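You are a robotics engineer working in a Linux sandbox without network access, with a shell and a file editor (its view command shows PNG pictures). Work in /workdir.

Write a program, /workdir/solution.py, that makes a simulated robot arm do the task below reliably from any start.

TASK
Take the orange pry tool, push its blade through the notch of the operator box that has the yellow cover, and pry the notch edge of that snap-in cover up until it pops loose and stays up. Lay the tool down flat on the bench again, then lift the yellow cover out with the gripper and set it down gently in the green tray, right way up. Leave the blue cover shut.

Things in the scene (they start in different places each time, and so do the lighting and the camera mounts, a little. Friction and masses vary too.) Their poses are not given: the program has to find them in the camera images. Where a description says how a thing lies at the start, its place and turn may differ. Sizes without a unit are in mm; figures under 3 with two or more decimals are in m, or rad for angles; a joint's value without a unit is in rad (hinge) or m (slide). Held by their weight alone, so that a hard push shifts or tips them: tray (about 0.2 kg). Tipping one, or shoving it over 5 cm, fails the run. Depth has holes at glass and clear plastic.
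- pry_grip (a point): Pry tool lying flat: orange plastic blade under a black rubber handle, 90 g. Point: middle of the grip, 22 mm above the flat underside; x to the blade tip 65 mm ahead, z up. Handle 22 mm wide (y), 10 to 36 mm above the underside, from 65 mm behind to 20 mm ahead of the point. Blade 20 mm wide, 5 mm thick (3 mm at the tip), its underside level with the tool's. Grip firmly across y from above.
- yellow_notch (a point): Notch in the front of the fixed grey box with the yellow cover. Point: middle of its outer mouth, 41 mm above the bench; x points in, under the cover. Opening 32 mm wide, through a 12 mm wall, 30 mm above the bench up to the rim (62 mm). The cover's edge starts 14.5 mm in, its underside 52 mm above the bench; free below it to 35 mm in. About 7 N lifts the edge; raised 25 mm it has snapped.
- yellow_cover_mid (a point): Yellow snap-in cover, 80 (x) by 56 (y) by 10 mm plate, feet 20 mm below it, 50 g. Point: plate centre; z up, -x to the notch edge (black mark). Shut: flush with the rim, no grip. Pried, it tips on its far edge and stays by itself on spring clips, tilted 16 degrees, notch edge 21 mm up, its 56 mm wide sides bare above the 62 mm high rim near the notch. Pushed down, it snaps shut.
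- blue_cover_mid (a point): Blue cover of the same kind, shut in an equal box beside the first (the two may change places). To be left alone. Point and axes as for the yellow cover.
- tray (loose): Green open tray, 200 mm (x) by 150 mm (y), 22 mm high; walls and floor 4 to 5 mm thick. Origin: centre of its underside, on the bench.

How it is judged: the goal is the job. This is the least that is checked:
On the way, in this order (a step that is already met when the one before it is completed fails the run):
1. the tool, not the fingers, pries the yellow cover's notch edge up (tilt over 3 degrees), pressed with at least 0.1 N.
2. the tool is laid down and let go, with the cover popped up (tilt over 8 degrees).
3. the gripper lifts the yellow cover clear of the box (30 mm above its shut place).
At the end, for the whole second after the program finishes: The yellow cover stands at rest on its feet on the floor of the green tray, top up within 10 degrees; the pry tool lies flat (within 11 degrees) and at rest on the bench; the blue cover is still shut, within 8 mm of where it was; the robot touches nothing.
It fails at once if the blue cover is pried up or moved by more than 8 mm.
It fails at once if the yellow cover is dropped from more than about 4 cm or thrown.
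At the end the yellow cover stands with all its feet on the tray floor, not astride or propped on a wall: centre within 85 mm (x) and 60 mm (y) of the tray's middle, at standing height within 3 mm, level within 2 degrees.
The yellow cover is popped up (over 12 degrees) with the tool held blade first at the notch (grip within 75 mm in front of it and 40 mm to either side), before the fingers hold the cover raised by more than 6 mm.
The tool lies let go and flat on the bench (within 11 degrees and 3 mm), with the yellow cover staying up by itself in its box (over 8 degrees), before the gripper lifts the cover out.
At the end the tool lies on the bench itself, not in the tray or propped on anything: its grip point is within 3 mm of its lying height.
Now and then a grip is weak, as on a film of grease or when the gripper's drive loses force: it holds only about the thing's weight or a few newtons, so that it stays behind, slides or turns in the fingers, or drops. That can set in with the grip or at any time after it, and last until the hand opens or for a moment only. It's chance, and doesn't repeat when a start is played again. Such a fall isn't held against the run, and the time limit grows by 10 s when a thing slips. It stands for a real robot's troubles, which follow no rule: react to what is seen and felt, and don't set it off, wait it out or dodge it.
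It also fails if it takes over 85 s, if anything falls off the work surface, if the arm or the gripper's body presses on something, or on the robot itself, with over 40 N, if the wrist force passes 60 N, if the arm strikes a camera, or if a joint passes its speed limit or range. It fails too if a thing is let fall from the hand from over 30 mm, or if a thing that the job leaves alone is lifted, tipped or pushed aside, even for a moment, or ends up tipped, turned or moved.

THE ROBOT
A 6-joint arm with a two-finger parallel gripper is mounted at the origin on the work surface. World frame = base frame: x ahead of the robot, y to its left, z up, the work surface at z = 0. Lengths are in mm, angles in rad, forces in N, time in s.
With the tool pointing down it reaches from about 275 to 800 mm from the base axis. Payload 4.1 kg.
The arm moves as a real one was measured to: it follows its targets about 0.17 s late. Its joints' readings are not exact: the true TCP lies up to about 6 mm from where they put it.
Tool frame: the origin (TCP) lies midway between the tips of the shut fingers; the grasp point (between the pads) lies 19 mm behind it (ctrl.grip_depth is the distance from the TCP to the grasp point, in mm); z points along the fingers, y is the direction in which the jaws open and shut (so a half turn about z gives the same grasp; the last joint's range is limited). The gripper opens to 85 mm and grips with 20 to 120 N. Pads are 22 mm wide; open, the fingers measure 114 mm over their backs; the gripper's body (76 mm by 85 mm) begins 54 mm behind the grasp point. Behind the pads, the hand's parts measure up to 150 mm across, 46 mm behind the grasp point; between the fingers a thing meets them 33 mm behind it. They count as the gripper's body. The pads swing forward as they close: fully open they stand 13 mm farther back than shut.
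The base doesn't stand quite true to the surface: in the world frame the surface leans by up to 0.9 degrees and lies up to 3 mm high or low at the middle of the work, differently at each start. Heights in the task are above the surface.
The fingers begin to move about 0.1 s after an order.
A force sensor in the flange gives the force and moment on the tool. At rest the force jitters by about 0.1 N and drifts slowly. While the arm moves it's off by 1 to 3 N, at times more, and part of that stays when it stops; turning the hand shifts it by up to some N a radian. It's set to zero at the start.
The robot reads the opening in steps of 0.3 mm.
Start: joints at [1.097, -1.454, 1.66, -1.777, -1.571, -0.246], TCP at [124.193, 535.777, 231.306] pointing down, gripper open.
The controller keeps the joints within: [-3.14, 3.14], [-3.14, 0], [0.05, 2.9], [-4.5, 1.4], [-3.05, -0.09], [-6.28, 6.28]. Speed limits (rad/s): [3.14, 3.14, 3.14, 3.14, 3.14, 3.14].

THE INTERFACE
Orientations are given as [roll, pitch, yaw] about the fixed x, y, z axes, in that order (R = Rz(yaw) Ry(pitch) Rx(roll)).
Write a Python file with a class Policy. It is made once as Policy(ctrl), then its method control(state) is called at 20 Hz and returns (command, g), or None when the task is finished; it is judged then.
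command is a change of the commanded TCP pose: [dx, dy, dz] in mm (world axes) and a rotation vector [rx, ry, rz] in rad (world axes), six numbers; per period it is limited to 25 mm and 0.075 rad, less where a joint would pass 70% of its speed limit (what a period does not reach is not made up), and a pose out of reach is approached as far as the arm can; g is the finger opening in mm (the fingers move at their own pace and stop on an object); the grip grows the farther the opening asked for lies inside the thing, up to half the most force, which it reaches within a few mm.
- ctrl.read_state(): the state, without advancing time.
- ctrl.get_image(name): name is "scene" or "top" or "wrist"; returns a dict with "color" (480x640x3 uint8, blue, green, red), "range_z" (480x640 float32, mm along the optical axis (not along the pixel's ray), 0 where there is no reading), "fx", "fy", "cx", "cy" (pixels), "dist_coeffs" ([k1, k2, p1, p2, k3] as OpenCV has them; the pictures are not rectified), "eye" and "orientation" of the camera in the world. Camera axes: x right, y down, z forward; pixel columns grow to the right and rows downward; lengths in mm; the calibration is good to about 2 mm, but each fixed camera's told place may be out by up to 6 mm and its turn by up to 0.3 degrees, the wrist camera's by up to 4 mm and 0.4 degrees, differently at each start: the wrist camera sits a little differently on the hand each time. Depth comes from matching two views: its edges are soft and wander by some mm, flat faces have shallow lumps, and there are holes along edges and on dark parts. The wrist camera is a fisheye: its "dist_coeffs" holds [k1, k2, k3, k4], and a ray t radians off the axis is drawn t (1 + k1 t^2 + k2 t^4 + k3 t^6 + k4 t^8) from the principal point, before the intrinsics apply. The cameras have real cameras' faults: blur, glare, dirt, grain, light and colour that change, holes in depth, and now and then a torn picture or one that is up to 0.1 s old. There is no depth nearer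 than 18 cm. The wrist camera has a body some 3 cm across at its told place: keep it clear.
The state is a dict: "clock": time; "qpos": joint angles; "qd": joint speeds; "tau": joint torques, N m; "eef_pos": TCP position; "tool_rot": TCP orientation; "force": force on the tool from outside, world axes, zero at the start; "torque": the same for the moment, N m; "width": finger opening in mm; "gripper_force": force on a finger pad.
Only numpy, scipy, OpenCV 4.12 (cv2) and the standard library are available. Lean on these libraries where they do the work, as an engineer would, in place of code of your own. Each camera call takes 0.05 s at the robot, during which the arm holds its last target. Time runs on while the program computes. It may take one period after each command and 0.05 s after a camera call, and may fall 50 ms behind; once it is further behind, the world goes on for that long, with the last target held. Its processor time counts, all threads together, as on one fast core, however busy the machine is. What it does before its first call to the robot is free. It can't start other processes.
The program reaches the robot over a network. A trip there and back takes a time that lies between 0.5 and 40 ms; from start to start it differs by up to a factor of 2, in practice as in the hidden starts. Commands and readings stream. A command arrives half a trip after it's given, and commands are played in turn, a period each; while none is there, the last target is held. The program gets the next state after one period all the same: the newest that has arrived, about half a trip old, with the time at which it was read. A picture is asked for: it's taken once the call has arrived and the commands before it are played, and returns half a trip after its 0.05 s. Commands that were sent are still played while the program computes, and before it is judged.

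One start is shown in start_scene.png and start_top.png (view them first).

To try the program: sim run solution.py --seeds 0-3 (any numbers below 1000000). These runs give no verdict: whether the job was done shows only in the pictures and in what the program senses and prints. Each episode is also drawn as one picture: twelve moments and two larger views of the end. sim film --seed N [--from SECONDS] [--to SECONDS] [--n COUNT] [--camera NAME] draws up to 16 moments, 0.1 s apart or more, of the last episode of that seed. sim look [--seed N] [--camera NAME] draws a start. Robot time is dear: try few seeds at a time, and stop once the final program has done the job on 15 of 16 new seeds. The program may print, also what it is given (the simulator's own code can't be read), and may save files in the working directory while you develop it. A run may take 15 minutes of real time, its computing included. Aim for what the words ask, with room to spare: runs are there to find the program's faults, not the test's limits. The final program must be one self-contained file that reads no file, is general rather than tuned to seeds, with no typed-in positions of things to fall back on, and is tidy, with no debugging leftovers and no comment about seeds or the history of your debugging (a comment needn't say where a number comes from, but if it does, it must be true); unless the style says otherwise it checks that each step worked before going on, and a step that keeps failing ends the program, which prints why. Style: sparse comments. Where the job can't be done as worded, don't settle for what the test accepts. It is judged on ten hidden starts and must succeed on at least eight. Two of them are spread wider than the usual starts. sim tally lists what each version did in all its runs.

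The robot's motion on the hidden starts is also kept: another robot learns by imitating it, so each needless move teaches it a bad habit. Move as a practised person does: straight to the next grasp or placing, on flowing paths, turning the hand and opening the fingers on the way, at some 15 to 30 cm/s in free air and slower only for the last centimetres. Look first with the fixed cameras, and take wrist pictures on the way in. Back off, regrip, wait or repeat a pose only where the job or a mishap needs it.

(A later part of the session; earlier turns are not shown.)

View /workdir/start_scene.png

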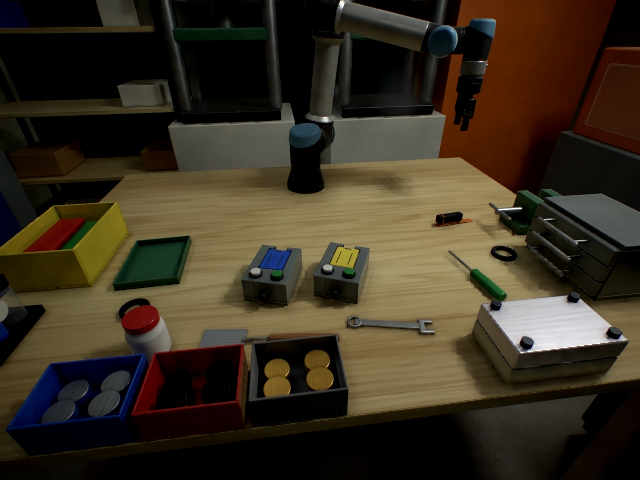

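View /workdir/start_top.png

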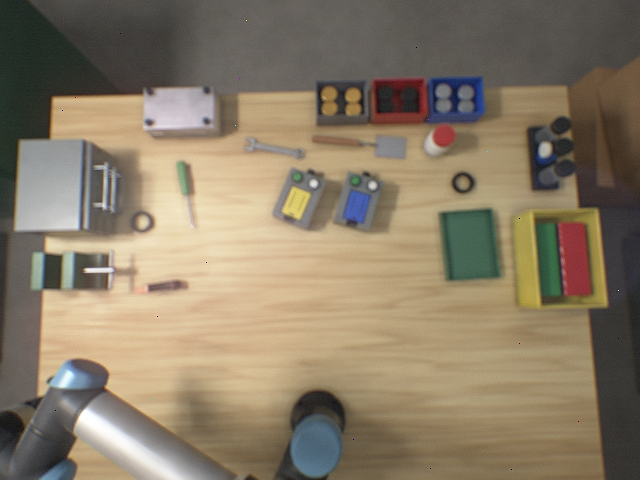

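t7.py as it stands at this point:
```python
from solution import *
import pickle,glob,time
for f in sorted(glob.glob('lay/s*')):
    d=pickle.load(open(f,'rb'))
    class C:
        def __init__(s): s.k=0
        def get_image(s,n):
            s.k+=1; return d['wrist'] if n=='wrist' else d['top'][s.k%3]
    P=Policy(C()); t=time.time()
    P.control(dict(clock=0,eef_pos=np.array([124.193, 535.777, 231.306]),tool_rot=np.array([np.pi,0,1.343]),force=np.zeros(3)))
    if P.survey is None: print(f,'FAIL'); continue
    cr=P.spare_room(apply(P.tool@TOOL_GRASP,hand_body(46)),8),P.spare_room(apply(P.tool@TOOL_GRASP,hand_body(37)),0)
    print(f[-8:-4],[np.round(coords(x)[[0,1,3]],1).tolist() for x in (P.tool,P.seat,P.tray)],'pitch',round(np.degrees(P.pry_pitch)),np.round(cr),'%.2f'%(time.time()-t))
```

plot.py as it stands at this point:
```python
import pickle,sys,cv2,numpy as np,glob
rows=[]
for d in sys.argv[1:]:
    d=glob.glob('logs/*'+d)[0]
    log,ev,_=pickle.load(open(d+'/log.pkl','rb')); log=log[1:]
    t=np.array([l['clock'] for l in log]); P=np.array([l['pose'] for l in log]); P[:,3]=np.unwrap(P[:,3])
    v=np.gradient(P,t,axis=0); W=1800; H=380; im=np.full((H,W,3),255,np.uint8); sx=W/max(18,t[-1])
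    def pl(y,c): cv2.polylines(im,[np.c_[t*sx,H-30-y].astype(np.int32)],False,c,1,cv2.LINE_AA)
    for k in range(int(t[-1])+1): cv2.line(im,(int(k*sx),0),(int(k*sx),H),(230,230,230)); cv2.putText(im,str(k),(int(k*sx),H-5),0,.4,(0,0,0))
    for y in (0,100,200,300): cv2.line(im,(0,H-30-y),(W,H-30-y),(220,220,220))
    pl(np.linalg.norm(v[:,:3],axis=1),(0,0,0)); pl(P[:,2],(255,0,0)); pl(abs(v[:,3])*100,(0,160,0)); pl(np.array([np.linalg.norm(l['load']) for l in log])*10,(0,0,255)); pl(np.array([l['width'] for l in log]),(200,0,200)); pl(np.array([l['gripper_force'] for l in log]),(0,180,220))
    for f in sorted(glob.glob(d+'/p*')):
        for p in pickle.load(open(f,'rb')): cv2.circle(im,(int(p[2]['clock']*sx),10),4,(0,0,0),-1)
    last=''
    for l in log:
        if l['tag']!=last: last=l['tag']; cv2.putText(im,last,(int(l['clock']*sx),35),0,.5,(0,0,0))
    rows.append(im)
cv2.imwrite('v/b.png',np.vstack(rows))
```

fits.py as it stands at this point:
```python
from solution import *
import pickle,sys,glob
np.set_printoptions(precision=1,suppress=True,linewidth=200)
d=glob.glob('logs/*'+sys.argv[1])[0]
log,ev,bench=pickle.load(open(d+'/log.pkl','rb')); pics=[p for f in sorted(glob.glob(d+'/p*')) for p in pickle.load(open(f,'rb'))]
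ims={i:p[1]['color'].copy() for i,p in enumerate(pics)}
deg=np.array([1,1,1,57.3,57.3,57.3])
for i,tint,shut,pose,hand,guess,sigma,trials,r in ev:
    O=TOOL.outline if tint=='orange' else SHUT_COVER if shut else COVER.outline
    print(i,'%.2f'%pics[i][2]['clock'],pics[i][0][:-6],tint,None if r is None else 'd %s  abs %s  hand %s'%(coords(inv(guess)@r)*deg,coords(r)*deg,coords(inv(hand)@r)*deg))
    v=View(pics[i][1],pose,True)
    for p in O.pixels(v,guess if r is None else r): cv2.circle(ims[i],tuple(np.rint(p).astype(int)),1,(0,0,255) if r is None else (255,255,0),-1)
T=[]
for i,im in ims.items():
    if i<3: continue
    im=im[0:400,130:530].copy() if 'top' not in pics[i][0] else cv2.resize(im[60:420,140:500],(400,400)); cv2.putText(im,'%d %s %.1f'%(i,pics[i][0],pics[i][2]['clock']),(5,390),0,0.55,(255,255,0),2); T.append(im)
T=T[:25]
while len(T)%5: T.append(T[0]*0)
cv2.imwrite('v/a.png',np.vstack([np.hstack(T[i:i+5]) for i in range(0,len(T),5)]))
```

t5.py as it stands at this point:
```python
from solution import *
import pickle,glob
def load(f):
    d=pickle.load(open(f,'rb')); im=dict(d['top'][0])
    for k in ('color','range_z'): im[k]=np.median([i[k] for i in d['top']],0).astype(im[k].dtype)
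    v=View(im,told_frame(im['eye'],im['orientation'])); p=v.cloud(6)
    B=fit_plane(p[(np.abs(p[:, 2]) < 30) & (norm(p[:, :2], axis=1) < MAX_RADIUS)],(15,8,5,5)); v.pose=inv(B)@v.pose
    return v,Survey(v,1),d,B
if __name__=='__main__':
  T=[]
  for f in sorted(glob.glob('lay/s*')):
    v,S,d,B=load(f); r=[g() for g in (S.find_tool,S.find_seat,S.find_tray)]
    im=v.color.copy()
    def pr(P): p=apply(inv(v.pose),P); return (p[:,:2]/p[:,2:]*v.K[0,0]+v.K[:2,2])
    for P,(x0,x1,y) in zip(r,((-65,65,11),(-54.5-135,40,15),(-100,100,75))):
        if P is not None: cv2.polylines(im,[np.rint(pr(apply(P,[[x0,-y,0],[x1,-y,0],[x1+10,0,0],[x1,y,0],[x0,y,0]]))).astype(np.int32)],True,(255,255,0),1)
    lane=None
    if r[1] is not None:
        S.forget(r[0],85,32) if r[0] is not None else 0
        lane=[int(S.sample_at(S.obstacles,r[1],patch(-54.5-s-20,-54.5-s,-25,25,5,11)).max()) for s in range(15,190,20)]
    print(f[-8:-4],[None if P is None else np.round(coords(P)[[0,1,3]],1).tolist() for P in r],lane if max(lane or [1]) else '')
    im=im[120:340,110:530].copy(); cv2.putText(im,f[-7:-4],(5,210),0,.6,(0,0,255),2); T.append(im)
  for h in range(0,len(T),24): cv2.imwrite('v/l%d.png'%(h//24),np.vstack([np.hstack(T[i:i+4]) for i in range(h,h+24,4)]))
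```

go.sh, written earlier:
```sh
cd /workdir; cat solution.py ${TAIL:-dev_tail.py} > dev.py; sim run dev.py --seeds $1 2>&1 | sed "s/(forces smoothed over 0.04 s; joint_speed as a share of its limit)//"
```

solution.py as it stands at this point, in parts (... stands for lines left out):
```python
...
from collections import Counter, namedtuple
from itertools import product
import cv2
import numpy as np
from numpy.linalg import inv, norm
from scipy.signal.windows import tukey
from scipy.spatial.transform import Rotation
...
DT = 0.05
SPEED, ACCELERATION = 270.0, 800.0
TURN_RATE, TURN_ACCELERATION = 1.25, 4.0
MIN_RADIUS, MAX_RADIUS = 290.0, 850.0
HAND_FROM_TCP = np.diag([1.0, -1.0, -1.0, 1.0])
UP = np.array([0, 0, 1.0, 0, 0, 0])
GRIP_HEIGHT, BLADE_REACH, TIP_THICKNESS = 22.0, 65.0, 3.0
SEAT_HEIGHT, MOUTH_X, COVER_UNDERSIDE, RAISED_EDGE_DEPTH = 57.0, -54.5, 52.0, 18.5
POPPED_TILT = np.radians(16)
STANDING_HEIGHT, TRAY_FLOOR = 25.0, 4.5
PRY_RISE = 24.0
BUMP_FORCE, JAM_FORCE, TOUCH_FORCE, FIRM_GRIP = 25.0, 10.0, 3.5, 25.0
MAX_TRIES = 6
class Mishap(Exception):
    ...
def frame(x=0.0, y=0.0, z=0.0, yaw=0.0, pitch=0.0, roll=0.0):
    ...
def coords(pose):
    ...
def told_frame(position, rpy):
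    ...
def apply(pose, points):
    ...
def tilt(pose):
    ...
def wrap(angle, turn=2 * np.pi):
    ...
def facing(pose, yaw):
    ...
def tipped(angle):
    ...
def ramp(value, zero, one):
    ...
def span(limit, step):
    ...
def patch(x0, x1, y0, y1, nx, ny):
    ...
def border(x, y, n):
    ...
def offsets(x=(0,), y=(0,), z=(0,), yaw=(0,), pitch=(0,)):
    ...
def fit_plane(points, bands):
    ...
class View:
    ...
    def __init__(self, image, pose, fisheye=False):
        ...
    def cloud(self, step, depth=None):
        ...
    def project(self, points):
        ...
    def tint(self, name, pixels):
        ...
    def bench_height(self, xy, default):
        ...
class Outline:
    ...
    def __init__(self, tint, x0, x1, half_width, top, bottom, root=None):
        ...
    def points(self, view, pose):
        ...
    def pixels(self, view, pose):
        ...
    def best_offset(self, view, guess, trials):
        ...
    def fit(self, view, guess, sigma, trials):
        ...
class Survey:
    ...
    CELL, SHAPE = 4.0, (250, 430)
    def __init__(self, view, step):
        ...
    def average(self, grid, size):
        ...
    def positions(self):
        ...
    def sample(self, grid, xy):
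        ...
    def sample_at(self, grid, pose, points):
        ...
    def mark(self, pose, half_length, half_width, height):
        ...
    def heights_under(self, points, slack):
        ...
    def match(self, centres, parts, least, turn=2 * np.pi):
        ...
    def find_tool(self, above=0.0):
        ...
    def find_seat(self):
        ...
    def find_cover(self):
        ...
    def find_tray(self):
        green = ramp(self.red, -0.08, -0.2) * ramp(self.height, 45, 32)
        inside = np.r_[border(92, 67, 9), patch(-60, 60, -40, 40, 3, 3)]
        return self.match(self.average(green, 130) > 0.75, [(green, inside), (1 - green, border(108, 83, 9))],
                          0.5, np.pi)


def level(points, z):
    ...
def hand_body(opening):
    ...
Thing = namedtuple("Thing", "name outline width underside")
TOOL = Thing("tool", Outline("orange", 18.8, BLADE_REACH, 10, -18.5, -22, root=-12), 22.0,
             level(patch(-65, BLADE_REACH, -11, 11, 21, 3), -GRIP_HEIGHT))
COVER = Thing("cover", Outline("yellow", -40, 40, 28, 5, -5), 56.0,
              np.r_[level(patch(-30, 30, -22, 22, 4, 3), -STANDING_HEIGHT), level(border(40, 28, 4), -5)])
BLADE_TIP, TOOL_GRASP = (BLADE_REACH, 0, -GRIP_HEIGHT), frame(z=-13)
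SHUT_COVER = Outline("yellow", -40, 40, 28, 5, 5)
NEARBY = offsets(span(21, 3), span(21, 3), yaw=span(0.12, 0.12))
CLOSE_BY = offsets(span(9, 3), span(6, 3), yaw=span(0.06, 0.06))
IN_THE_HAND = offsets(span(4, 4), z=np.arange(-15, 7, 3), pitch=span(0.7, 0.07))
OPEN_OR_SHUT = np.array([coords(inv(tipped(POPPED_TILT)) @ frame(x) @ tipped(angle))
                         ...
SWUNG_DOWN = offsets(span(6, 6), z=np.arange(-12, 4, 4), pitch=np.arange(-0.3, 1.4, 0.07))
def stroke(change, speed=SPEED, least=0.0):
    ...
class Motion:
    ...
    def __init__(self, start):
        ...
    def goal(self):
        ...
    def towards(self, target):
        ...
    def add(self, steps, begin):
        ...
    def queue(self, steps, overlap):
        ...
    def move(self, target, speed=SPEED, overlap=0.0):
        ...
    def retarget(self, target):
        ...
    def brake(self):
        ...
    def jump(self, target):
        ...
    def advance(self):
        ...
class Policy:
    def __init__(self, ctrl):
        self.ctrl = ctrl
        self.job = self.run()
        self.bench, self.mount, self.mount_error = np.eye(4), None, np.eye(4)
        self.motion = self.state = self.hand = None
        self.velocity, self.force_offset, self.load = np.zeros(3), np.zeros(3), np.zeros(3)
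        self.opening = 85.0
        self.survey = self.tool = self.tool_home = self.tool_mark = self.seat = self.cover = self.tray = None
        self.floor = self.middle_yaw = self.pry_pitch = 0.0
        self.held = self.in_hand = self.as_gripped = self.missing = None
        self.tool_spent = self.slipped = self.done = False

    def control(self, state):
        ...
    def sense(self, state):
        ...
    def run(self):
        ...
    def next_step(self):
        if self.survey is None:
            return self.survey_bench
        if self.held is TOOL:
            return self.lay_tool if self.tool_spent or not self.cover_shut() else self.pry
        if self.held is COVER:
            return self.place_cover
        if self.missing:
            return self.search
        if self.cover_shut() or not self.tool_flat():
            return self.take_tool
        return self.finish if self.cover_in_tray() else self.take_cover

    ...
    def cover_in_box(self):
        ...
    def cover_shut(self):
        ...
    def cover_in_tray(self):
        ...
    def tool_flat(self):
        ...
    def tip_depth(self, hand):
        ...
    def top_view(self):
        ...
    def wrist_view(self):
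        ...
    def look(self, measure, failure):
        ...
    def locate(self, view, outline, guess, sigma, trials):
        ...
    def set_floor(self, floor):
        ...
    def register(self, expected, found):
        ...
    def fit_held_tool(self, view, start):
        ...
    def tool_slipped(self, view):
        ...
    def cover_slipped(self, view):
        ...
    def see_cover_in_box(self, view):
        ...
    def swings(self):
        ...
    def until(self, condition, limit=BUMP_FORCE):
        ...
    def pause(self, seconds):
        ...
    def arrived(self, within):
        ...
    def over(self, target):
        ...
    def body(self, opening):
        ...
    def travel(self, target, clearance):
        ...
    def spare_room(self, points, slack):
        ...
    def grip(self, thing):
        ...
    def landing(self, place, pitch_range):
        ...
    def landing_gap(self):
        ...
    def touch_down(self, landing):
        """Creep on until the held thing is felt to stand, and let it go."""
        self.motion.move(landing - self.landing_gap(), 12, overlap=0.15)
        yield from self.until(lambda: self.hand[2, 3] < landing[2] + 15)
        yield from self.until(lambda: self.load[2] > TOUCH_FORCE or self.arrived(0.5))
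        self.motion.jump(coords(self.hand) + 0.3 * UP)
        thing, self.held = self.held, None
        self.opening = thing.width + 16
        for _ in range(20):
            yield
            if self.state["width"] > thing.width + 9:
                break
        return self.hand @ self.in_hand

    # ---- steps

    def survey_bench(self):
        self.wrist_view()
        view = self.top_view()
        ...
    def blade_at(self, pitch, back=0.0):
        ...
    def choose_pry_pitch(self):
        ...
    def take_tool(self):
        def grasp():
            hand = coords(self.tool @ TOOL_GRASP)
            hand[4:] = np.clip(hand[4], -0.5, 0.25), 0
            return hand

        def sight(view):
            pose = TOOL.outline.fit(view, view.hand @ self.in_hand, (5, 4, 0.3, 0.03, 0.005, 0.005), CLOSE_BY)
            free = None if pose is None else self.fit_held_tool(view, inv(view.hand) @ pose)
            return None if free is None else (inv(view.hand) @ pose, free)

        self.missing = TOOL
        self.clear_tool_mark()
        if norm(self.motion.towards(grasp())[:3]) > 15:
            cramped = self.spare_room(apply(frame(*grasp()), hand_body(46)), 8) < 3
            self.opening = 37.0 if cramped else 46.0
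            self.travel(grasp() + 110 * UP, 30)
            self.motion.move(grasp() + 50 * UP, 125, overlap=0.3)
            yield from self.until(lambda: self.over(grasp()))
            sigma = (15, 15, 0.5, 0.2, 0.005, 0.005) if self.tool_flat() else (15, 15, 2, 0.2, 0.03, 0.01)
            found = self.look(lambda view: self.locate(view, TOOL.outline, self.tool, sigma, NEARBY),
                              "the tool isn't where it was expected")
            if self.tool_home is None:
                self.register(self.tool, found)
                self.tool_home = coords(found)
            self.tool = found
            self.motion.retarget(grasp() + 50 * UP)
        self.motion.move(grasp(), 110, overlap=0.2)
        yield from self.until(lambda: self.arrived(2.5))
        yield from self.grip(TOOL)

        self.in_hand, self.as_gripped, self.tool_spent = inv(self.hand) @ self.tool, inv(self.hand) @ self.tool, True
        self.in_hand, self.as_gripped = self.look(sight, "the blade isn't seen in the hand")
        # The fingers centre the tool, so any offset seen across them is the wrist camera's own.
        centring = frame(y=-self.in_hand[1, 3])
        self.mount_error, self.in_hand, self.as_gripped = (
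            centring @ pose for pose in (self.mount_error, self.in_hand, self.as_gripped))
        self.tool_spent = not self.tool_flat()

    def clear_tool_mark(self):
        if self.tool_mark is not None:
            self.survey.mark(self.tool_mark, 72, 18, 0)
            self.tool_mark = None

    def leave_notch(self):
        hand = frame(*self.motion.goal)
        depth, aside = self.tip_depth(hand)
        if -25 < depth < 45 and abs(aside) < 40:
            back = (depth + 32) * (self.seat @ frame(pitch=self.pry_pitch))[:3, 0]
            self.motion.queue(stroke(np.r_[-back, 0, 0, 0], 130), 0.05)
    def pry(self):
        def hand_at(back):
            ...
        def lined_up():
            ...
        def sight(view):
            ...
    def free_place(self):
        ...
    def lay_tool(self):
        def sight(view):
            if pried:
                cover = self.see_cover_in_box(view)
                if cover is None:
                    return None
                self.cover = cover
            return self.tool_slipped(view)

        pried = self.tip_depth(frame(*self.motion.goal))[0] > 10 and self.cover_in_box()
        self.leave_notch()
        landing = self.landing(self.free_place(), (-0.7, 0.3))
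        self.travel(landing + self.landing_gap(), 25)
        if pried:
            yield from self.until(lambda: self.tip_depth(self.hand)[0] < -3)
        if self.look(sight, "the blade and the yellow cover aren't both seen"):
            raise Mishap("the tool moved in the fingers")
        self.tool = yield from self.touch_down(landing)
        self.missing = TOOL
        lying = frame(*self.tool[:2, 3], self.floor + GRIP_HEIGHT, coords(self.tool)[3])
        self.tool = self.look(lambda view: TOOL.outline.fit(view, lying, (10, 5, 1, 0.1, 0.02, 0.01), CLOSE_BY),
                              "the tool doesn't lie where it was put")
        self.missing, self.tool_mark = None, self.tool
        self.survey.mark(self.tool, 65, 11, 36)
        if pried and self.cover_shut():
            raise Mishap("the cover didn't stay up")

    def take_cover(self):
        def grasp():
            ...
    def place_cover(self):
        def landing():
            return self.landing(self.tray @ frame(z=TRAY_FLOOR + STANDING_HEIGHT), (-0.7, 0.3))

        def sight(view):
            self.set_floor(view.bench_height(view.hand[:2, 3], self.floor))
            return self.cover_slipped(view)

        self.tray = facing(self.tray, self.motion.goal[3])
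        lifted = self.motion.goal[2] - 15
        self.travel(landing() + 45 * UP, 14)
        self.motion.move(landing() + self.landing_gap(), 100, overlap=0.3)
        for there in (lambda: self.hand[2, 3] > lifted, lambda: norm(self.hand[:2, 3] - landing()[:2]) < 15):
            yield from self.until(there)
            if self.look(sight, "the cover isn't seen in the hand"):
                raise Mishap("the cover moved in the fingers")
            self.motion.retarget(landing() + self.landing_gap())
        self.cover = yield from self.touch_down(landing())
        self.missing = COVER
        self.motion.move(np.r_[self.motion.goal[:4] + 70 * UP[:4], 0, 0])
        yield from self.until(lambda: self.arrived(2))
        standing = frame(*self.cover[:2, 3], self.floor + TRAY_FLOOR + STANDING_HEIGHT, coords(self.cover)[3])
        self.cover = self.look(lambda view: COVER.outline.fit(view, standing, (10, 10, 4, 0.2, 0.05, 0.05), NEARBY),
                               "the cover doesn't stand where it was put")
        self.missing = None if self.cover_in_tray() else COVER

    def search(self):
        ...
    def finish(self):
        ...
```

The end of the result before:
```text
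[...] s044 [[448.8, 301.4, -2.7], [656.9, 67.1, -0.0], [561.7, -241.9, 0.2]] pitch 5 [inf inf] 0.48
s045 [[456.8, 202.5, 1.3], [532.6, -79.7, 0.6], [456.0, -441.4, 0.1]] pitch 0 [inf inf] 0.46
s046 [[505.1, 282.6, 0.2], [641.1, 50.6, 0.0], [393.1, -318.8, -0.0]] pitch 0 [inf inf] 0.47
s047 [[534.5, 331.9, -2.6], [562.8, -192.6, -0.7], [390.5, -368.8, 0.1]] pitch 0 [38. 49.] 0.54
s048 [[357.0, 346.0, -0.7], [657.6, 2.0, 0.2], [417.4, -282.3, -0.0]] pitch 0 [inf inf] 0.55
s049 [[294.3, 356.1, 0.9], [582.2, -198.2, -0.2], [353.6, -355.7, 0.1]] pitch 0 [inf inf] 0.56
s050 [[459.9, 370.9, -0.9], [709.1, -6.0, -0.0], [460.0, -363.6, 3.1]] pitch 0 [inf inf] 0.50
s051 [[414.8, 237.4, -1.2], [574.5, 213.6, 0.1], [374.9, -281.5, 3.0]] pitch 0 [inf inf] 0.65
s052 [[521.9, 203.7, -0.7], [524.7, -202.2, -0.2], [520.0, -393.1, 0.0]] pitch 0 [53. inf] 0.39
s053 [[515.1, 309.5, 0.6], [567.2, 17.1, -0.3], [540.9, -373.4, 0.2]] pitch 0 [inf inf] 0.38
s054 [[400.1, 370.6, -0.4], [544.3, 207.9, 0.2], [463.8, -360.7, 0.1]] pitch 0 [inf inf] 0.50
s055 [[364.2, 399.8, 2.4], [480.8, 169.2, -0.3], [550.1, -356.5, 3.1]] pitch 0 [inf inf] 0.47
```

```bash
cd /workdir; python3 - <<'E'
s=open('solution.py').read()
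a="        green = ramp(self.red, -0.08, -0.2) * ramp(self.height, 45, 32)\n"
assert a in s
s=s.replace(a,'''        green = -self.red * ramp(self.height, 45, 32)
        greenest_near = cv2.dilate(self.average(green, 12), np.ones((11, 11)))
        green = ramp(green / np.maximum(greenest_near, 0.2), 0.4, 0.7)
''')
open('solution.py','w').write(s)
E
python3 t7.py | grep -E "FAIL|s023|s039|s053|s014|s047"; rm -r logs/r*; for k in 9 35 44 21; do bash go.sh $k-$k > o$k.txt & sleep 3; done; wait; cat o9.txt o35.txt o44.txt o21.txt
```

```text
s014 [[434.1, 285.6, 1.6], [589.9, -192.1, -0.2], [528.8, -408.8, 3.0]] pitch 0 [inf inf] 0.44
s023 [[458.3, 333.5, -0.3], [501.5, 137.7, -0.0], [464.5, -304.4, 3.1]] pitch 0 [inf inf] 0.54
s039 [[571.7, 238.3, -2.2], [620.7, 14.3, -0.0], [580.5, -309.1, 0.1]] pitch 0 [inf inf] 0.45
s047 [[534.5, 331.9, -2.6], [562.8, -192.6, -0.7], [389.7, -368.4, 0.1]] pitch 0 [38. 49.] 0.48
s053 [[515.1, 309.5, 0.6], [567.2, 17.1, -0.3], [541.4, -379.3, 0.2]] pitch 0 [inf inf] 0.42
seed 9: ran (20.37 s, 0.19 s of it while the program computed)
  peaks : {'wrist_N': 8.16, 'joint_speed': 0.51}
  printed:
    0.0 survey_bench; 0.5 take_tool; 5.0 pry; 10.8 lay_tool; 13.5 take_cover; 15.6 place_cover; 18.9 finish; The cover stands in the tray and the tool lies on the bench.
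    tool0 [513. 252.] log /workdir/logs/r1799216130_6391 mount y 1.3
seed 9 drawn, picture: /workdir/pics/film_72_9.png
1 run
seed 35: ran (17.83 s, 0.22 s of it while the program computed)
  peaks : {'wrist_N': 21.73, 'joint_speed': 0.39}
  printed:
    0.0 survey_bench; 0.5 take_tool; 3.9 pry; 8.3 lay_tool; 10.6 take_cover; 12.7 place_cover; 16.4 finish; The cover stands in the tray and the tool lies on the bench.
    tool0 [455. 223.] log /workdir/logs/r1799216133_6402 mount y 0.2
seed 35 drawn, picture: /workdir/pics/film_73_35.png
1 run
seed 44: ran (18.77 s, 0.29 s of it while the program computed)
  peaks : {'wrist_N': 11.72, 'joint_speed': 0.53}
  printed:
    0.0 survey_bench; 0.6 take_tool; 4.1 pry; 10.3 lay_tool; 12.0 take_cover; 14.2 place_cover; 15.9 s, place_cover: the cover moved in the fingers
    16.3 place_cover; 17.4 finish; The cover stands in the tray and the tool lies on the bench.
    tool0 [450. 299.] log /workdir/logs/r1799216135_6670 mount y -3.0
seed 44 drawn, picture: /workdir/pics/film_74_44.png
1 run
seed 21: ran (18.59 s, 0.38 s of it while the program computed)
  peaks : {'wrist_N': 9.94, 'joint_speed': 0.4}
  printed:
    0.0 survey_bench; 0.7 take_tool; 4.5 pry; 9.3 lay_tool; 11.0 take_cover; 13.3 place_cover; 17.2 finish; The cover stands in the tray and the tool lies on the bench.
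    tool0 [391. 423.] log /workdir/logs/r1799216139_6784 mount y -0.1
seed 21 drawn, picture: /workdir/pics/film_75_21.png
1 run
```

```bash
cd /workdir; sim film --seed 9 --from 7.5 --to 14 --n 12; python3 plot.py _6391 _6402 _6670 _6784; python3 fits.py _6670 | tail -8;  python3 fits.py _6402;  python3 fits.py _6391; python3 - <<'E'
import cv2,pickle
d=pickle.load(open('/workdir/lay/s039.pkl','rb')); from t5 import *
v,S,d,B=load('lay/s039.pkl'); T=S.find_tray(); p=apply(inv(v.pose)@T,level(np.array([[100,75],[100,-75],[-100,-75],[-100,75]]),15)); im=v.color.copy()
cv2.polylines(im,[np.rint(p[:,:2]/p[:,2:]*v.K[0,0]+v.K[:2,2]).astype(np.int32)],True,(0,0,255),1); cv2.imwrite('v/c.png',cv2.resize(im[140:300,360:520],None,fx=3,fy=3))
E
```

View /workdir/v/a.png

View /workdir/v/b.png

View /workdir/v/c.png

```text
picture: /workdir/pics/part_1_9.png
7 10.72 lay_tool orange d [ 0.2  0.2  1.8  0.1 -0.3  0. ]  abs [529.8  79.9 111.1  -4.7   4.2  -0. ]  hand [-0.2  0.2 14.5  0.7 -0.3  0. ]
8 12.03 lay_tool orange d [ 0.2  0.1  0.3 -0.  -0.1 -0. ]  abs [503.9 118.5  30.3  -4.7  -0.1  -0. ]  hand [-0.2  0.1 13.2  0.6 -0.1 -0. ]
9 13.44 take_cover yellow d [-1.1  0.3 -0.   0.4 -0.1 -0. ]  abs [654.2  66.4  75.3  -4.3  16.2   0.1]  hand [ 19.4  -0.  -10.9   0.4  16.2   0.1]
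10 14.60 place_cover yellow d [ 0.2  0.4  0.6  0.2 -2.   0.5]  abs [651.2  55.2 113.6  -3.4  13.6   0.7]  hand [19.5  0.4  4.   0.2 14.2  0.6]
11 15.92 place_cover yellow d [-0.7 -0.4 -5.5 -0.3  8.6 -0.1]  abs [ 559.3 -235.    65.1    8.7    9.1   -0. ]  hand [17.5  0.1 -1.1 -0.  22.9  0.5]
12 16.28 place_cover yellow d [ 0.   0.   0.8 -0.1 -0.8  0.3]  abs [ 556.7 -242.7   42.6    9.     7.8    0.2]  hand [17.8  0.1 -0.4 -0.1 22.   0.8]
13 16.28 place_cover yellow d [ 0.1  0.   0.2 -0.1 -0.3  0.2]  abs [ 557.  -242.9   42.2    9.     7.5    0.4]  hand [18.   0.1 -0.2 -0.2 21.7  1. ]
14 17.35 place_cover yellow d [-3.5  0.   1.7 -0.1  2.   0.5]  abs [ 553.4 -243.2   39.5    8.8    2.     0.5]  hand [ 13.3   0.3 -68.2  -0.5   2.4   0.5]
4 2.70 take_tool orange d [-0.7 -1.5  0.  -0.2 -0.  -0. ]  abs [455.5 222.7  12.   47.3  -0.   -0. ]  hand [ -0.9  -2.9 -71.8  -0.3  -0.    0. ]
5 3.91 take_tool orange d [ 0.3 -0.3  0.   0.2 -0.  -0. ]  abs [455.9 222.8  12.   47.5  -0.   -0. ]  hand [ 0.2 -0.2 12.8  0.2  0.   0. ]
5 3.91 take_tool orange d [ 0.3  0.   1.1  0.1  0.4 -0. ]  abs [456.1 223.   13.   47.6   0.4  -0. ]  hand [ 0.5 -0.2 13.9  0.3  0.4 -0. ]
6 5.77 pry orange d [ 0.1  0.   0.3 -0.  -0.3 -0. ]  abs [523.5 -12.4 104.8  11.7  24.5  -0. ]  hand [ 0.3  0.  13.1  0.2 -0.3  0. ]
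6 5.77 pry yellow d [-1.9 -0.6 -0.  -2.8  0.   0. ]  abs [656.3  12.6  49.    8.7   0.    0. ]  hand [146.3  -2.1  19.1  -3.2 -24.8   1.4]
7 8.78 lay_tool yellow d [-0.9  0.8 -1.   0.  -1.  -0.4]  abs [657.8  13.7  58.    8.7  15.   -0.4]  hand [132.2  -3.7  -4.8   0.2  -8.3  -0.4]
7 8.78 lay_tool orange d [ 0.1 -0.   1.4  0.1 -0.4 -0. ]  abs [544.8   0.7 127.6   8.8  22.9   0. ]  hand [ 0.3 -0.  14.2  0.3 -0.4 -0. ]
8 10.59 lay_tool orange d [ 0.7 -0.  -0.  -0.   0.1 -0. ]  abs [527.6  72.9  14.    8.7   0.1  -0. ]  hand [ 0.9 -0.  14.6  0.2  0.2  0. ]
9 11.96 take_cover yellow d [ 0.6  0.4 -0.1  0.3 -0.5 -0. ]  abs [659.2  13.4  57.7   9.   14.2   0. ]  hand [ 21.   -0.4 -12.5   0.3  14.2   0. ]
10 13.12 place_cover yellow d [0.6 0.2 0.2 0.3 1.3 0.1]  abs [652.8   3.7  95.8   9.3  15.    0.2]  hand [20.   0.2  1.9  0.3 15.5  0.2]
11 14.49 place_cover yellow d [-0.  -0.  -0.7 -0.  -1.1 -0.2]  abs [ 467.2 -259.2   55.5    8.1   -0.7   -0.2]  hand [19.8  0.2  1.2  0.2 14.4 -0. ]
12 16.41 place_cover yellow d [-1.8  0.3 -1.8 -0.2 -1.3 -0.6]  abs [ 460.3 -265.7   18.1    8.    -1.3   -0.6]  hand [ 16.4   0.7 -62.3   0.   -0.9  -0.5]
4 3.82 take_tool orange d [ 7.6 -5.4 -0.   0.6  0.   0. ]  abs [ 512.6  252.1   17.4 -128.5    0.     0. ]  hand [  7.6  -4.  -72.3  -0.1   0.   -0. ]
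5 5.03 take_tool orange d [-1.4 -1.2  0.1 -0.2 -0.  -0. ]  abs [ 512.6  253.9   17.5 -128.7   -0.    -0. ]  hand [-1.2 -1.3 12.8 -0.2 -0.1 -0. ]
5 5.03 take_tool orange d [ 0.2  0.2  1.8  0.1 -1.  -0. ]  abs [ 512.6  253.7   19.3 -128.6   -1.    -0. ]  hand [-1.1 -1.1 14.6 -0.  -1.  -0. ]
6 8.18 pry orange d [ 0.6  0.1 -0.8  0.6 -5.4  0. ]  abs [561.  -20.4 130.5  18.6  29.4   0.4]  hand [-0.6  0.1 12.   0.4 -5.4 -0. ]
6 8.18 pry yellow d [ 4.1 -2.6  0.1 -1.5 -0.  -0. ]  abs [683.6  16.8  52.8  17.3  -0.   -0. ]  hand [148.9  -2.8  21.5  -1.  -34.9   0.5]
7 11.25 lay_tool yellow d [-2.5 -0.4  0.9 -0.  -3.9 -0.3]  abs [684.3  16.6  64.2  17.2  12.1  -0.3]  hand [126.2   4.9  11.9   0.2 -25.8  -0.3]
7 11.25 lay_tool orange d [-0.   0.3  1.1  0.1 -3.5  0. ]  abs [589.3 -17.3 141.8  17.4  29.8   0.2]  hand [-0.9  0.3 11.3  0.4 -8.   0. ]
8 13.47 lay_tool orange d [ 0.2  0.   0.5 -0.3 -0.1 -0. ]  abs [ 612.  -117.9   18.2   17.    -0.1   -0. ]  hand [-0.6  0.   8.8 -0.  -4.6 -0. ]
9 14.88 take_cover yellow d [-1.2  0.5 -0.3  0.1 -0.6 -0. ]  abs [684.6  17.6  62.   17.3  14.4  -0. ]  hand [ 18.9   1.5 -11.8   0.   14.4  -0. ]
10 16.03 place_cover yellow d [-0.2  0.4  3.3  0.2 -0.2  0.2]  abs [679.5   8.  102.9  17.3  13.8   0.3]  hand [19.9  0.8  5.6  0.2 14.3  0.3]
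11 17.34 place_cover yellow d [ 0.1 -0.   0.4 -0.2 -0.7  0.6]  abs [ 534.7 -269.1   65.5    9.    -0.1    0.6]  hand [20.2  0.7  6.   0.  13.6  0.9]
12 18.95 place_cover yellow d [-0.4 -0.4 -0.2 -0.3 -0.3 -0.1]  abs [ 527.5 -281.5   24.8    8.6   -0.3   -0.1]  hand [ 17.    0.6 -60.   -0.5   0.   -0.1]
```

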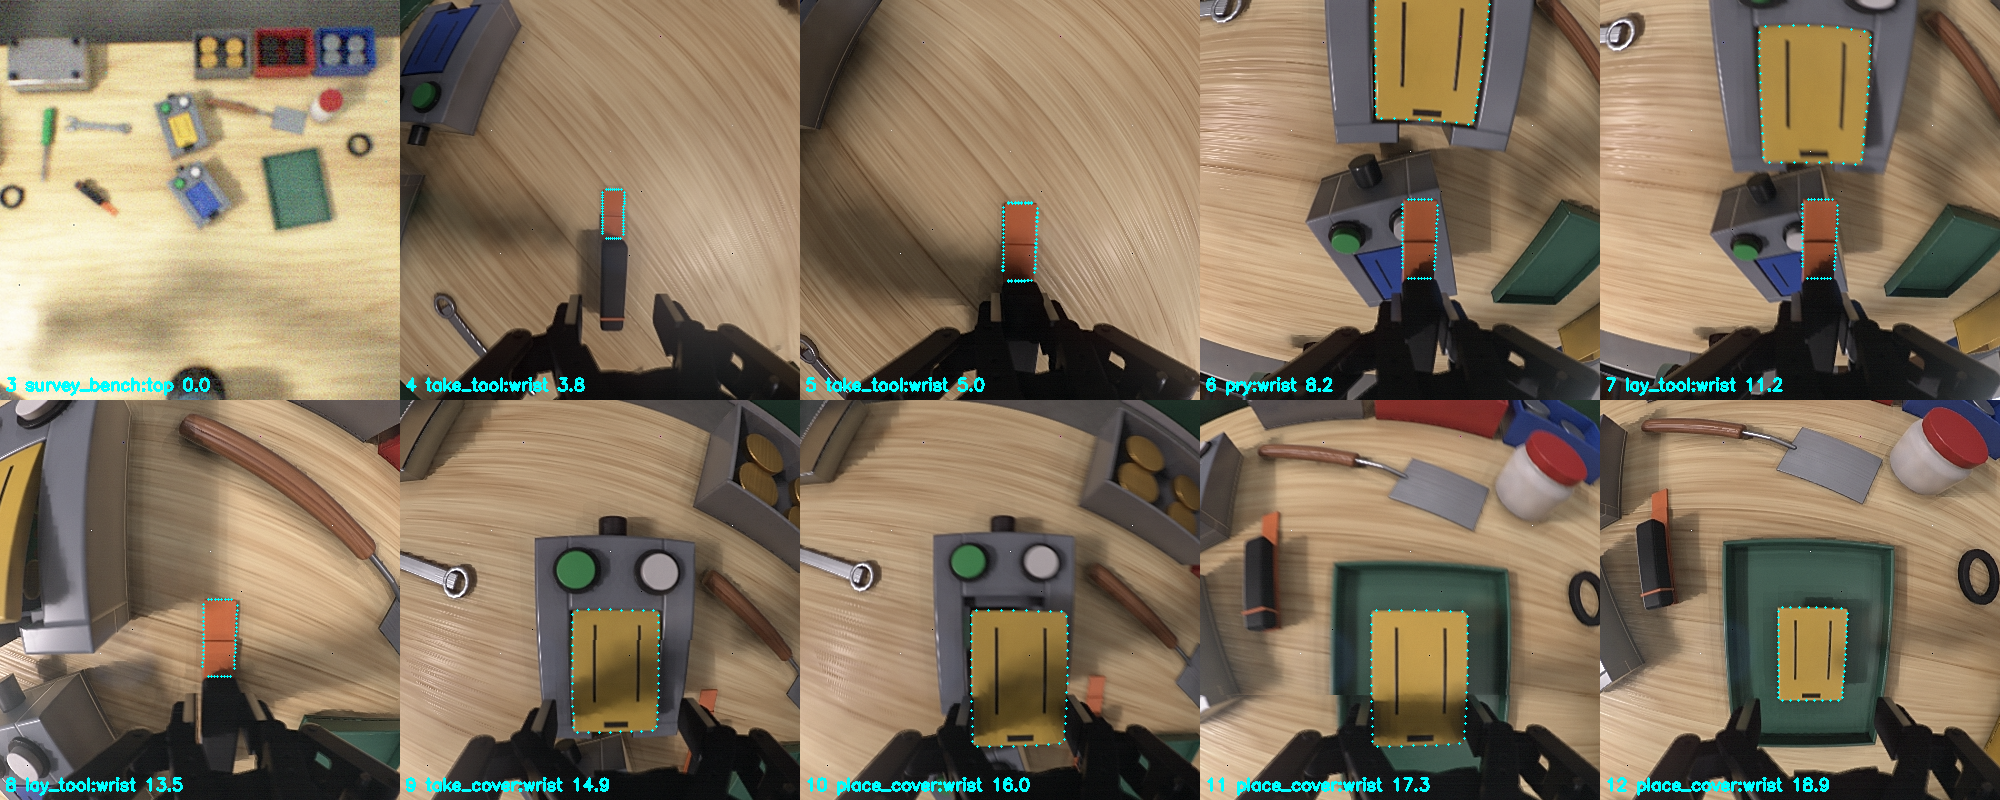

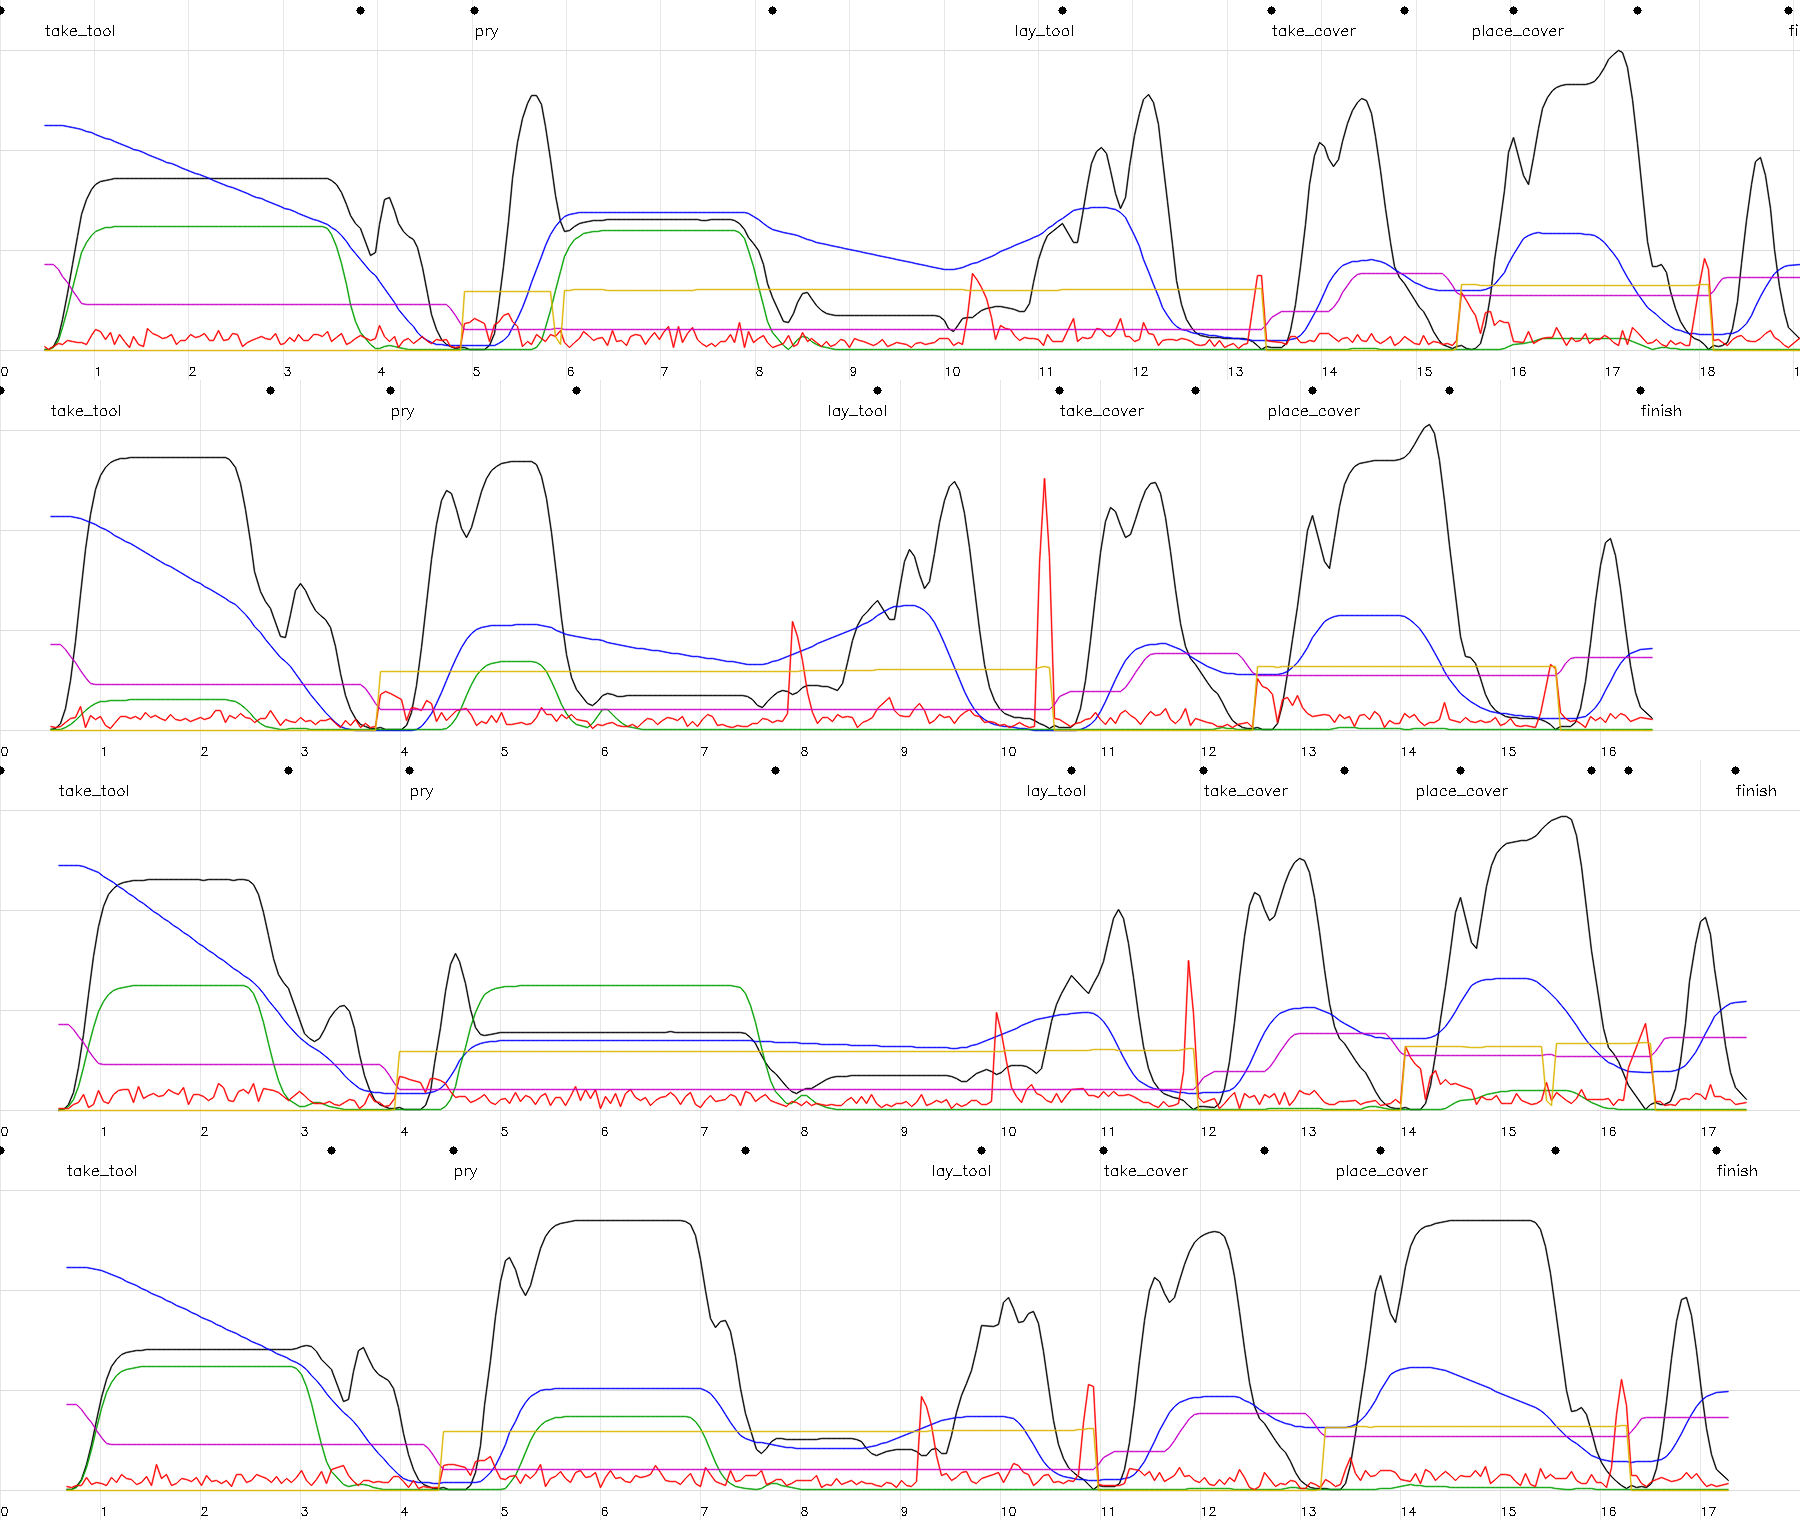

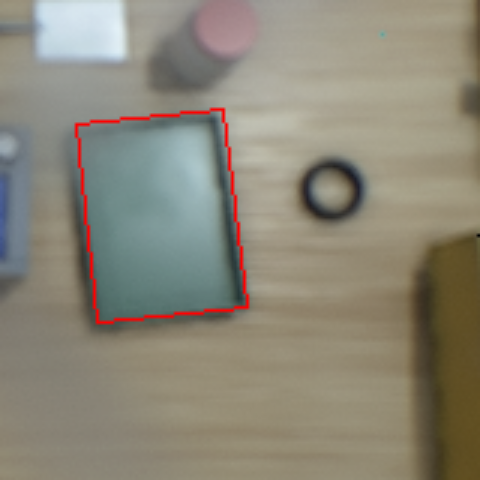

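```bash
cd /workdir; python3 - <<'E'
s=open('solution.py').read()
def rep(a,b):
    global s
    assert s.count(a)==1,(a,s.count(a)); s=s.replace(a,b)
rep("if self.cover_shut() or not self.tool_flat():","if self.cover_shut() or self.tool_laid is None:")
s=s.replace("self.tool_mark","self.tool_laid")
rep('''    def clear_tool_mark(self):
        if self.tool_laid is not None:
            self.survey.mark(self.tool_laid, 72, 18, 0)
            self.tool_laid = None

''','')
rep('''        self.clear_tool_mark()
''','''        if self.tool_laid is not None:
            self.survey.mark(self.tool_laid, 72, 18, 0)
            self.tool_laid = None
''')
rep('''        self.motion.jump(coords(self.hand) + 0.3 * UP)
        thing, self.held = self.held, None
''','''        self.motion.jump(coords(self.hand) + 0.3 * UP)

    def lay_back(self):
        """Draw back and down, so that a cover hanging from the fingers turns onto its feet."""
        cover = self.hand @ self.in_hand
        back = -45 * (1 - np.cos(tilt(cover))) - 10
        self.motion.queue(stroke(np.r_[back * frame(yaw=coords(self.hand)[3])[:3, 0], 0, 0, 0], 40), 0)
        self.motion.queue(stroke(UP * (self.floor + TRAY_FLOOR + 18 - self.hand[2, 3]), 25), 0.6)
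        yield from self.until(lambda: norm(self.load) > 8 or self.arrived(0.5))
        self.motion.jump(coords(self.hand))

    def let_go(self):
        thing, self.held = self.held, None
''')
rep("Creep on until the held thing is felt to stand, and let it go.","Creep on until the held thing is felt to stand.")
rep("        self.tool = yield from self.touch_down(landing)\n","        yield from self.touch_down(landing)\n        self.tool = yield from self.let_go()\n")
rep("        self.cover = yield from self.touch_down(landing())\n","""        yield from self.touch_down(landing())
        if tilt(self.hand @ self.in_hand) > 0.5:
            yield from self.lay_back()
        self.cover = yield from self.let_go()
""")
open('solution.py','w').write(s)
E
cat > fault_tail.py <<'E'
_Dev=Policy
class Policy(_Dev):
    t0=None; over=False; gg=None
    def control(s,st):
        step,delay,force,dur=FAULT
        real=st['gripper_force']
        if s.gg is not None and not s.over: st=dict(st,gripper_force=60.0)
        r=super().control(st)
        if r is None: return r
        if s.t0 is None and s.tag==step: s.t0=st['clock']+delay
        if s.t0 is not None and not s.over and st['clock']>=s.t0:
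            if r[1]>0 or st['clock']>s.t0+dur: s.over=True; return r
            if s.gg is None: s.w=s.held.width; s.gg=s.w-0.3 if force else s.w+3; print('FAULT on at %.1f'%st['clock'],np.round(coords(s.hand),1)); s.n=0
            s.n+=1
            if force and s.n>5 and real>0: s.gg+=np.clip(0.006*(real-force),-.05,.05)
            elif force and s.n>5: s.gg-=0.02*1.5**min(s.n,12) if s.n>12 else 0.03
            return r[0],max(s.gg,0)
        return r
E
cat > fault.sh <<'E'
cd /workdir; (cat solution.py dev_tail.py; echo "FAULT=$2"; cat fault_tail.py) > f$1.py; echo "== $2" > o$1.txt; sim run f$1.py --seeds $1-$1 2>&1 | sed "s/(forces smoothed over 0.04 s; joint_speed as a share of its limit)//" >> o$1.txt; rm f$1.py
E
rm -r logs/r*; bash fault.sh 12 "('pry',1.2,0,0.3)" & bash fault.sh 13 "('pry',0.3,5,99)" & bash fault.sh 14 "('place_cover',1.0,0,0.3)" & bash fault.sh 15 "('place_cover',0.0,1.5,99)" & wait; cat o12.txt o13.txt o14.txt o15.txt
```

```text
== ('pry',1.2,0,0.3)
seed 12: ran (1.72 s, 0.13 s of it while the program computed)
  peaks : {'wrist_N': 0.03, 'joint_speed': 0.0}
  printed:
    Traceback (most recent call last):
      File "/workdir/f12.py", line 980, in control
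        try: r=super().control(st)
               ~~~~~~~~~~~~~~~^^^^
      File "/workdir/f12.py", line 440, in control
        next(self.job)
        ~~~~^^^^^^^^^^
      File "/workdir/f12.py", line 467, in run
        yield from step()
      File "/workdir/f12.py", line 773, in take_tool
        yield from self.until(lambda: self.over(grasp()))
      File "/workdir/f12.py", line 604, in until
        while resting < 12 and not condition():
                                   ~~~~~~~~~^^
      File "/workdir/f12.py", line 773, in <lambda>
        yield from self.until(lambda: self.over(grasp()))
                                      ~~~~~~~~~^^^^^^^^^
    TypeError: 'bool' object is not callable
    0.0 survey_bench; 0.4 take_tool; tool0 None log /workdir/logs/r1799216233_12557 mount y 0.0
seed 12 drawn, picture: /workdir/pics/film_79_12.png
1 run
== ('pry',0.3,5,99)
seed 13: ran (1.97 s, 0.38 s of it while the program computed)
  peaks : {'wrist_N': 0.02, 'joint_speed': 0.0}
  printed:
    Traceback (most recent call last):
      File "/workdir/f13.py", line 980, in control
        try: r=super().control(st)
               ~~~~~~~~~~~~~~~^^^^
      File "/workdir/f13.py", line 440, in control
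        next(self.job)
        ~~~~^^^^^^^^^^
      File "/workdir/f13.py", line 467, in run
        yield from step()
      File "/workdir/f13.py", line 773, in take_tool
        yield from self.until(lambda: self.over(grasp()))
      File "/workdir/f13.py", line 604, in until
        while resting < 12 and not condition():
                                   ~~~~~~~~~^^
      File "/workdir/f13.py", line 773, in <lambda>
        yield from self.until(lambda: self.over(grasp()))
                                      ~~~~~~~~~^^^^^^^^^
    TypeError: 'bool' object is not callable
    0.0 survey_bench; 0.7 take_tool; tool0 None log /workdir/logs/r1799216233_12552 mount y 0.0
seed 13 drawn, picture: /workdir/pics/film_77_13.png
1 run
== ('place_cover',1.0,0,0.3)
seed 14: ran (1.79 s, 0.19 s of it while the program computed)
  peaks : {'wrist_N': 0.02, 'joint_speed': 0.0}
  printed:
    Traceback (most recent call last):
      File "/workdir/f14.py", line 980, in control
        try: r=super().control(st)
               ~~~~~~~~~~~~~~~^^^^
      File "/workdir/f14.py", line 440, in control
        next(self.job)
        ~~~~^^^^^^^^^^
      File "/workdir/f14.py", line 467, in run
        yield from step()
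      File "/workdir/f14.py", line 773, in take_tool
        yield from self.until(lambda: self.over(grasp()))
      File "/workdir/f14.py", line 604, in until
        while resting < 12 and not condition():
                                   ~~~~~~~~~^^
      File "/workdir/f14.py", line 773, in <lambda>
        yield from self.until(lambda: self.over(grasp()))
                                      ~~~~~~~~~^^^^^^^^^
    TypeError: 'bool' object is not callable
    0.0 survey_bench; 0.5 take_tool; tool0 None log /workdir/logs/r1799216233_12556 mount y 0.0
seed 14 drawn, picture: /workdir/pics/film_78_14.png
1 run
== ('place_cover',0.0,1.5,99)
seed 15: ran (1.83 s, 0.23 s of it while the program computed)
  peaks : {'wrist_N': 0.02, 'joint_speed': 0.0}
  printed:
    Traceback (most recent call last):
      File "/workdir/f15.py", line 980, in control
        try: r=super().control(st)
               ~~~~~~~~~~~~~~~^^^^
      File "/workdir/f15.py", line 440, in control
        next(self.job)
        ~~~~^^^^^^^^^^
      File "/workdir/f15.py", line 467, in run
        yield from step()
      File "/workdir/f15.py", line 773, in take_tool
        yield from self.until(lambda: self.over(grasp()))
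      File "/workdir/f15.py", line 604, in until
        while resting < 12 and not condition():
                                   ~~~~~~~~~^^
      File "/workdir/f15.py", line 773, in <lambda>
        yield from self.until(lambda: self.over(grasp()))
                                      ~~~~~~~~~^^^^^^^^^
    TypeError: 'bool' object is not callable
    0.0 survey_bench; 0.5 take_tool; tool0 None log /workdir/logs/r1799216233_12550 mount y 0.0
seed 15 drawn, picture: /workdir/pics/film_76_15.png
1 run
```

```bash
cd /workdir; sed -i 's/\bover\b/f_over/g' fault_tail.py; rm -r logs/r*; bash fault.sh 12 "('pry',1.2,0,0.3)" & bash fault.sh 13 "('pry',0.3,5,99)" & bash fault.sh 14 "('place_cover',1.0,0,0.3)" & bash fault.sh 15 "('place_cover',0.0,1.5,99)" & wait; cat o12.txt o13.txt o14.txt o15.txt
```

```text
== ('pry',1.2,0,0.3)
seed 12: stopped at 30.38 s: the arm or the gripper's body pressed on something with over 40 N (30.38 s, 1.47 s of it while the program computed)
  peaks : {'wrist_N': 46.87, 'joint_speed': 0.67}
  printed:
    0.0 survey_bench; 0.4 take_tool; 3.9 pry; FAULT on at 5.1 [ 3.485e+02  1.941e+02  5.270e+01 -1.000e-01  0.000e+00  0.000e+00]
    5.6 s, pry: the tool slipped out of the fingers
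    5.9 search; 6.9 take_tool; 9.7 s, take_tool: the tool isn't where it was expected
    10.2 search; 11.2 take_tool; 17.2 s, take_tool: the tool isn't where it was expected
    17.7 search; 18.9 take_tool; 24.7 s, take_tool: the tool isn't where it was expected
    25.2 search; 26.5 take_tool; 
seed 12 drawn, picture: /workdir/pics/film_82_12.png
1 run
== ('pry',0.3,5,99)
seed 13: ran (20.56 s, 0.28 s of it while the program computed)
  peaks : {'wrist_N': 20.78, 'joint_speed': 0.4}
  printed:
    0.0 survey_bench; 0.6 take_tool; 3.7 pry; FAULT on at 4.0 [469.6 349.   18.4   2.4  -0.    0. ]
    6.2 s, pry: the tool moved in the fingers
    6.6 lay_tool; 8.2 take_tool; 9.1 pry; 11.4 lay_tool; 13.0 take_cover; 15.1 place_cover; 19.1 finish; The cover stands in the tray and the tool lies on the bench.
    tool0 [470. 350.] log /workdir/logs/r1799216250_15570 mount y 1.7
seed 13 drawn, picture: /workdir/pics/film_83_13.png
1 run
== ('place_cover',1.0,0,0.3)
seed 14: stopped at 13.49 s: the force at the wrist passed 60 N (13.49 s, 0.25 s of it while the program computed)
  peaks : {'wrist_N': 60.14, 'joint_speed': 0.23}
  printed:
    0.0 survey_bench; 0.5 take_tool; 3.8 pry; 7.8 lay_tool; 9.5 take_cover; 11.6 place_cover; FAULT on at 12.6 [ 5.384e+02 -3.192e+02  1.206e+02 -2.000e-01 -1.000e-01 -0.000e+00]
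    12.9 s, place_cover: the cover isn't seen in the hand
    13.4 place_cover; 
seed 14 drawn, picture: /workdir/pics/film_80_14.png
1 run
== ('place_cover',0.0,1.5,99)
seed 15: ran (18.42 s, 0.27 s of it while the program computed)
  peaks : {'wrist_N': 8.96, 'joint_speed': 0.45}
  printed:
    0.0 survey_bench; 0.6 take_tool; 3.9 pry; 9.0 lay_tool; 10.7 take_cover; 12.8 place_cover; FAULT on at 12.8 [ 5.80e+02  1.12e+01  6.09e+01 -4.00e-01 -0.00e+00  0.00e+00]
    17.0 finish; The cover stands in the tray and the tool lies on the bench.
    tool0 [483. 290.] log /workdir/logs/r1799216250_15572 mount y -4.5
seed 15 drawn, picture: /workdir/pics/film_81_15.png
1 run
```

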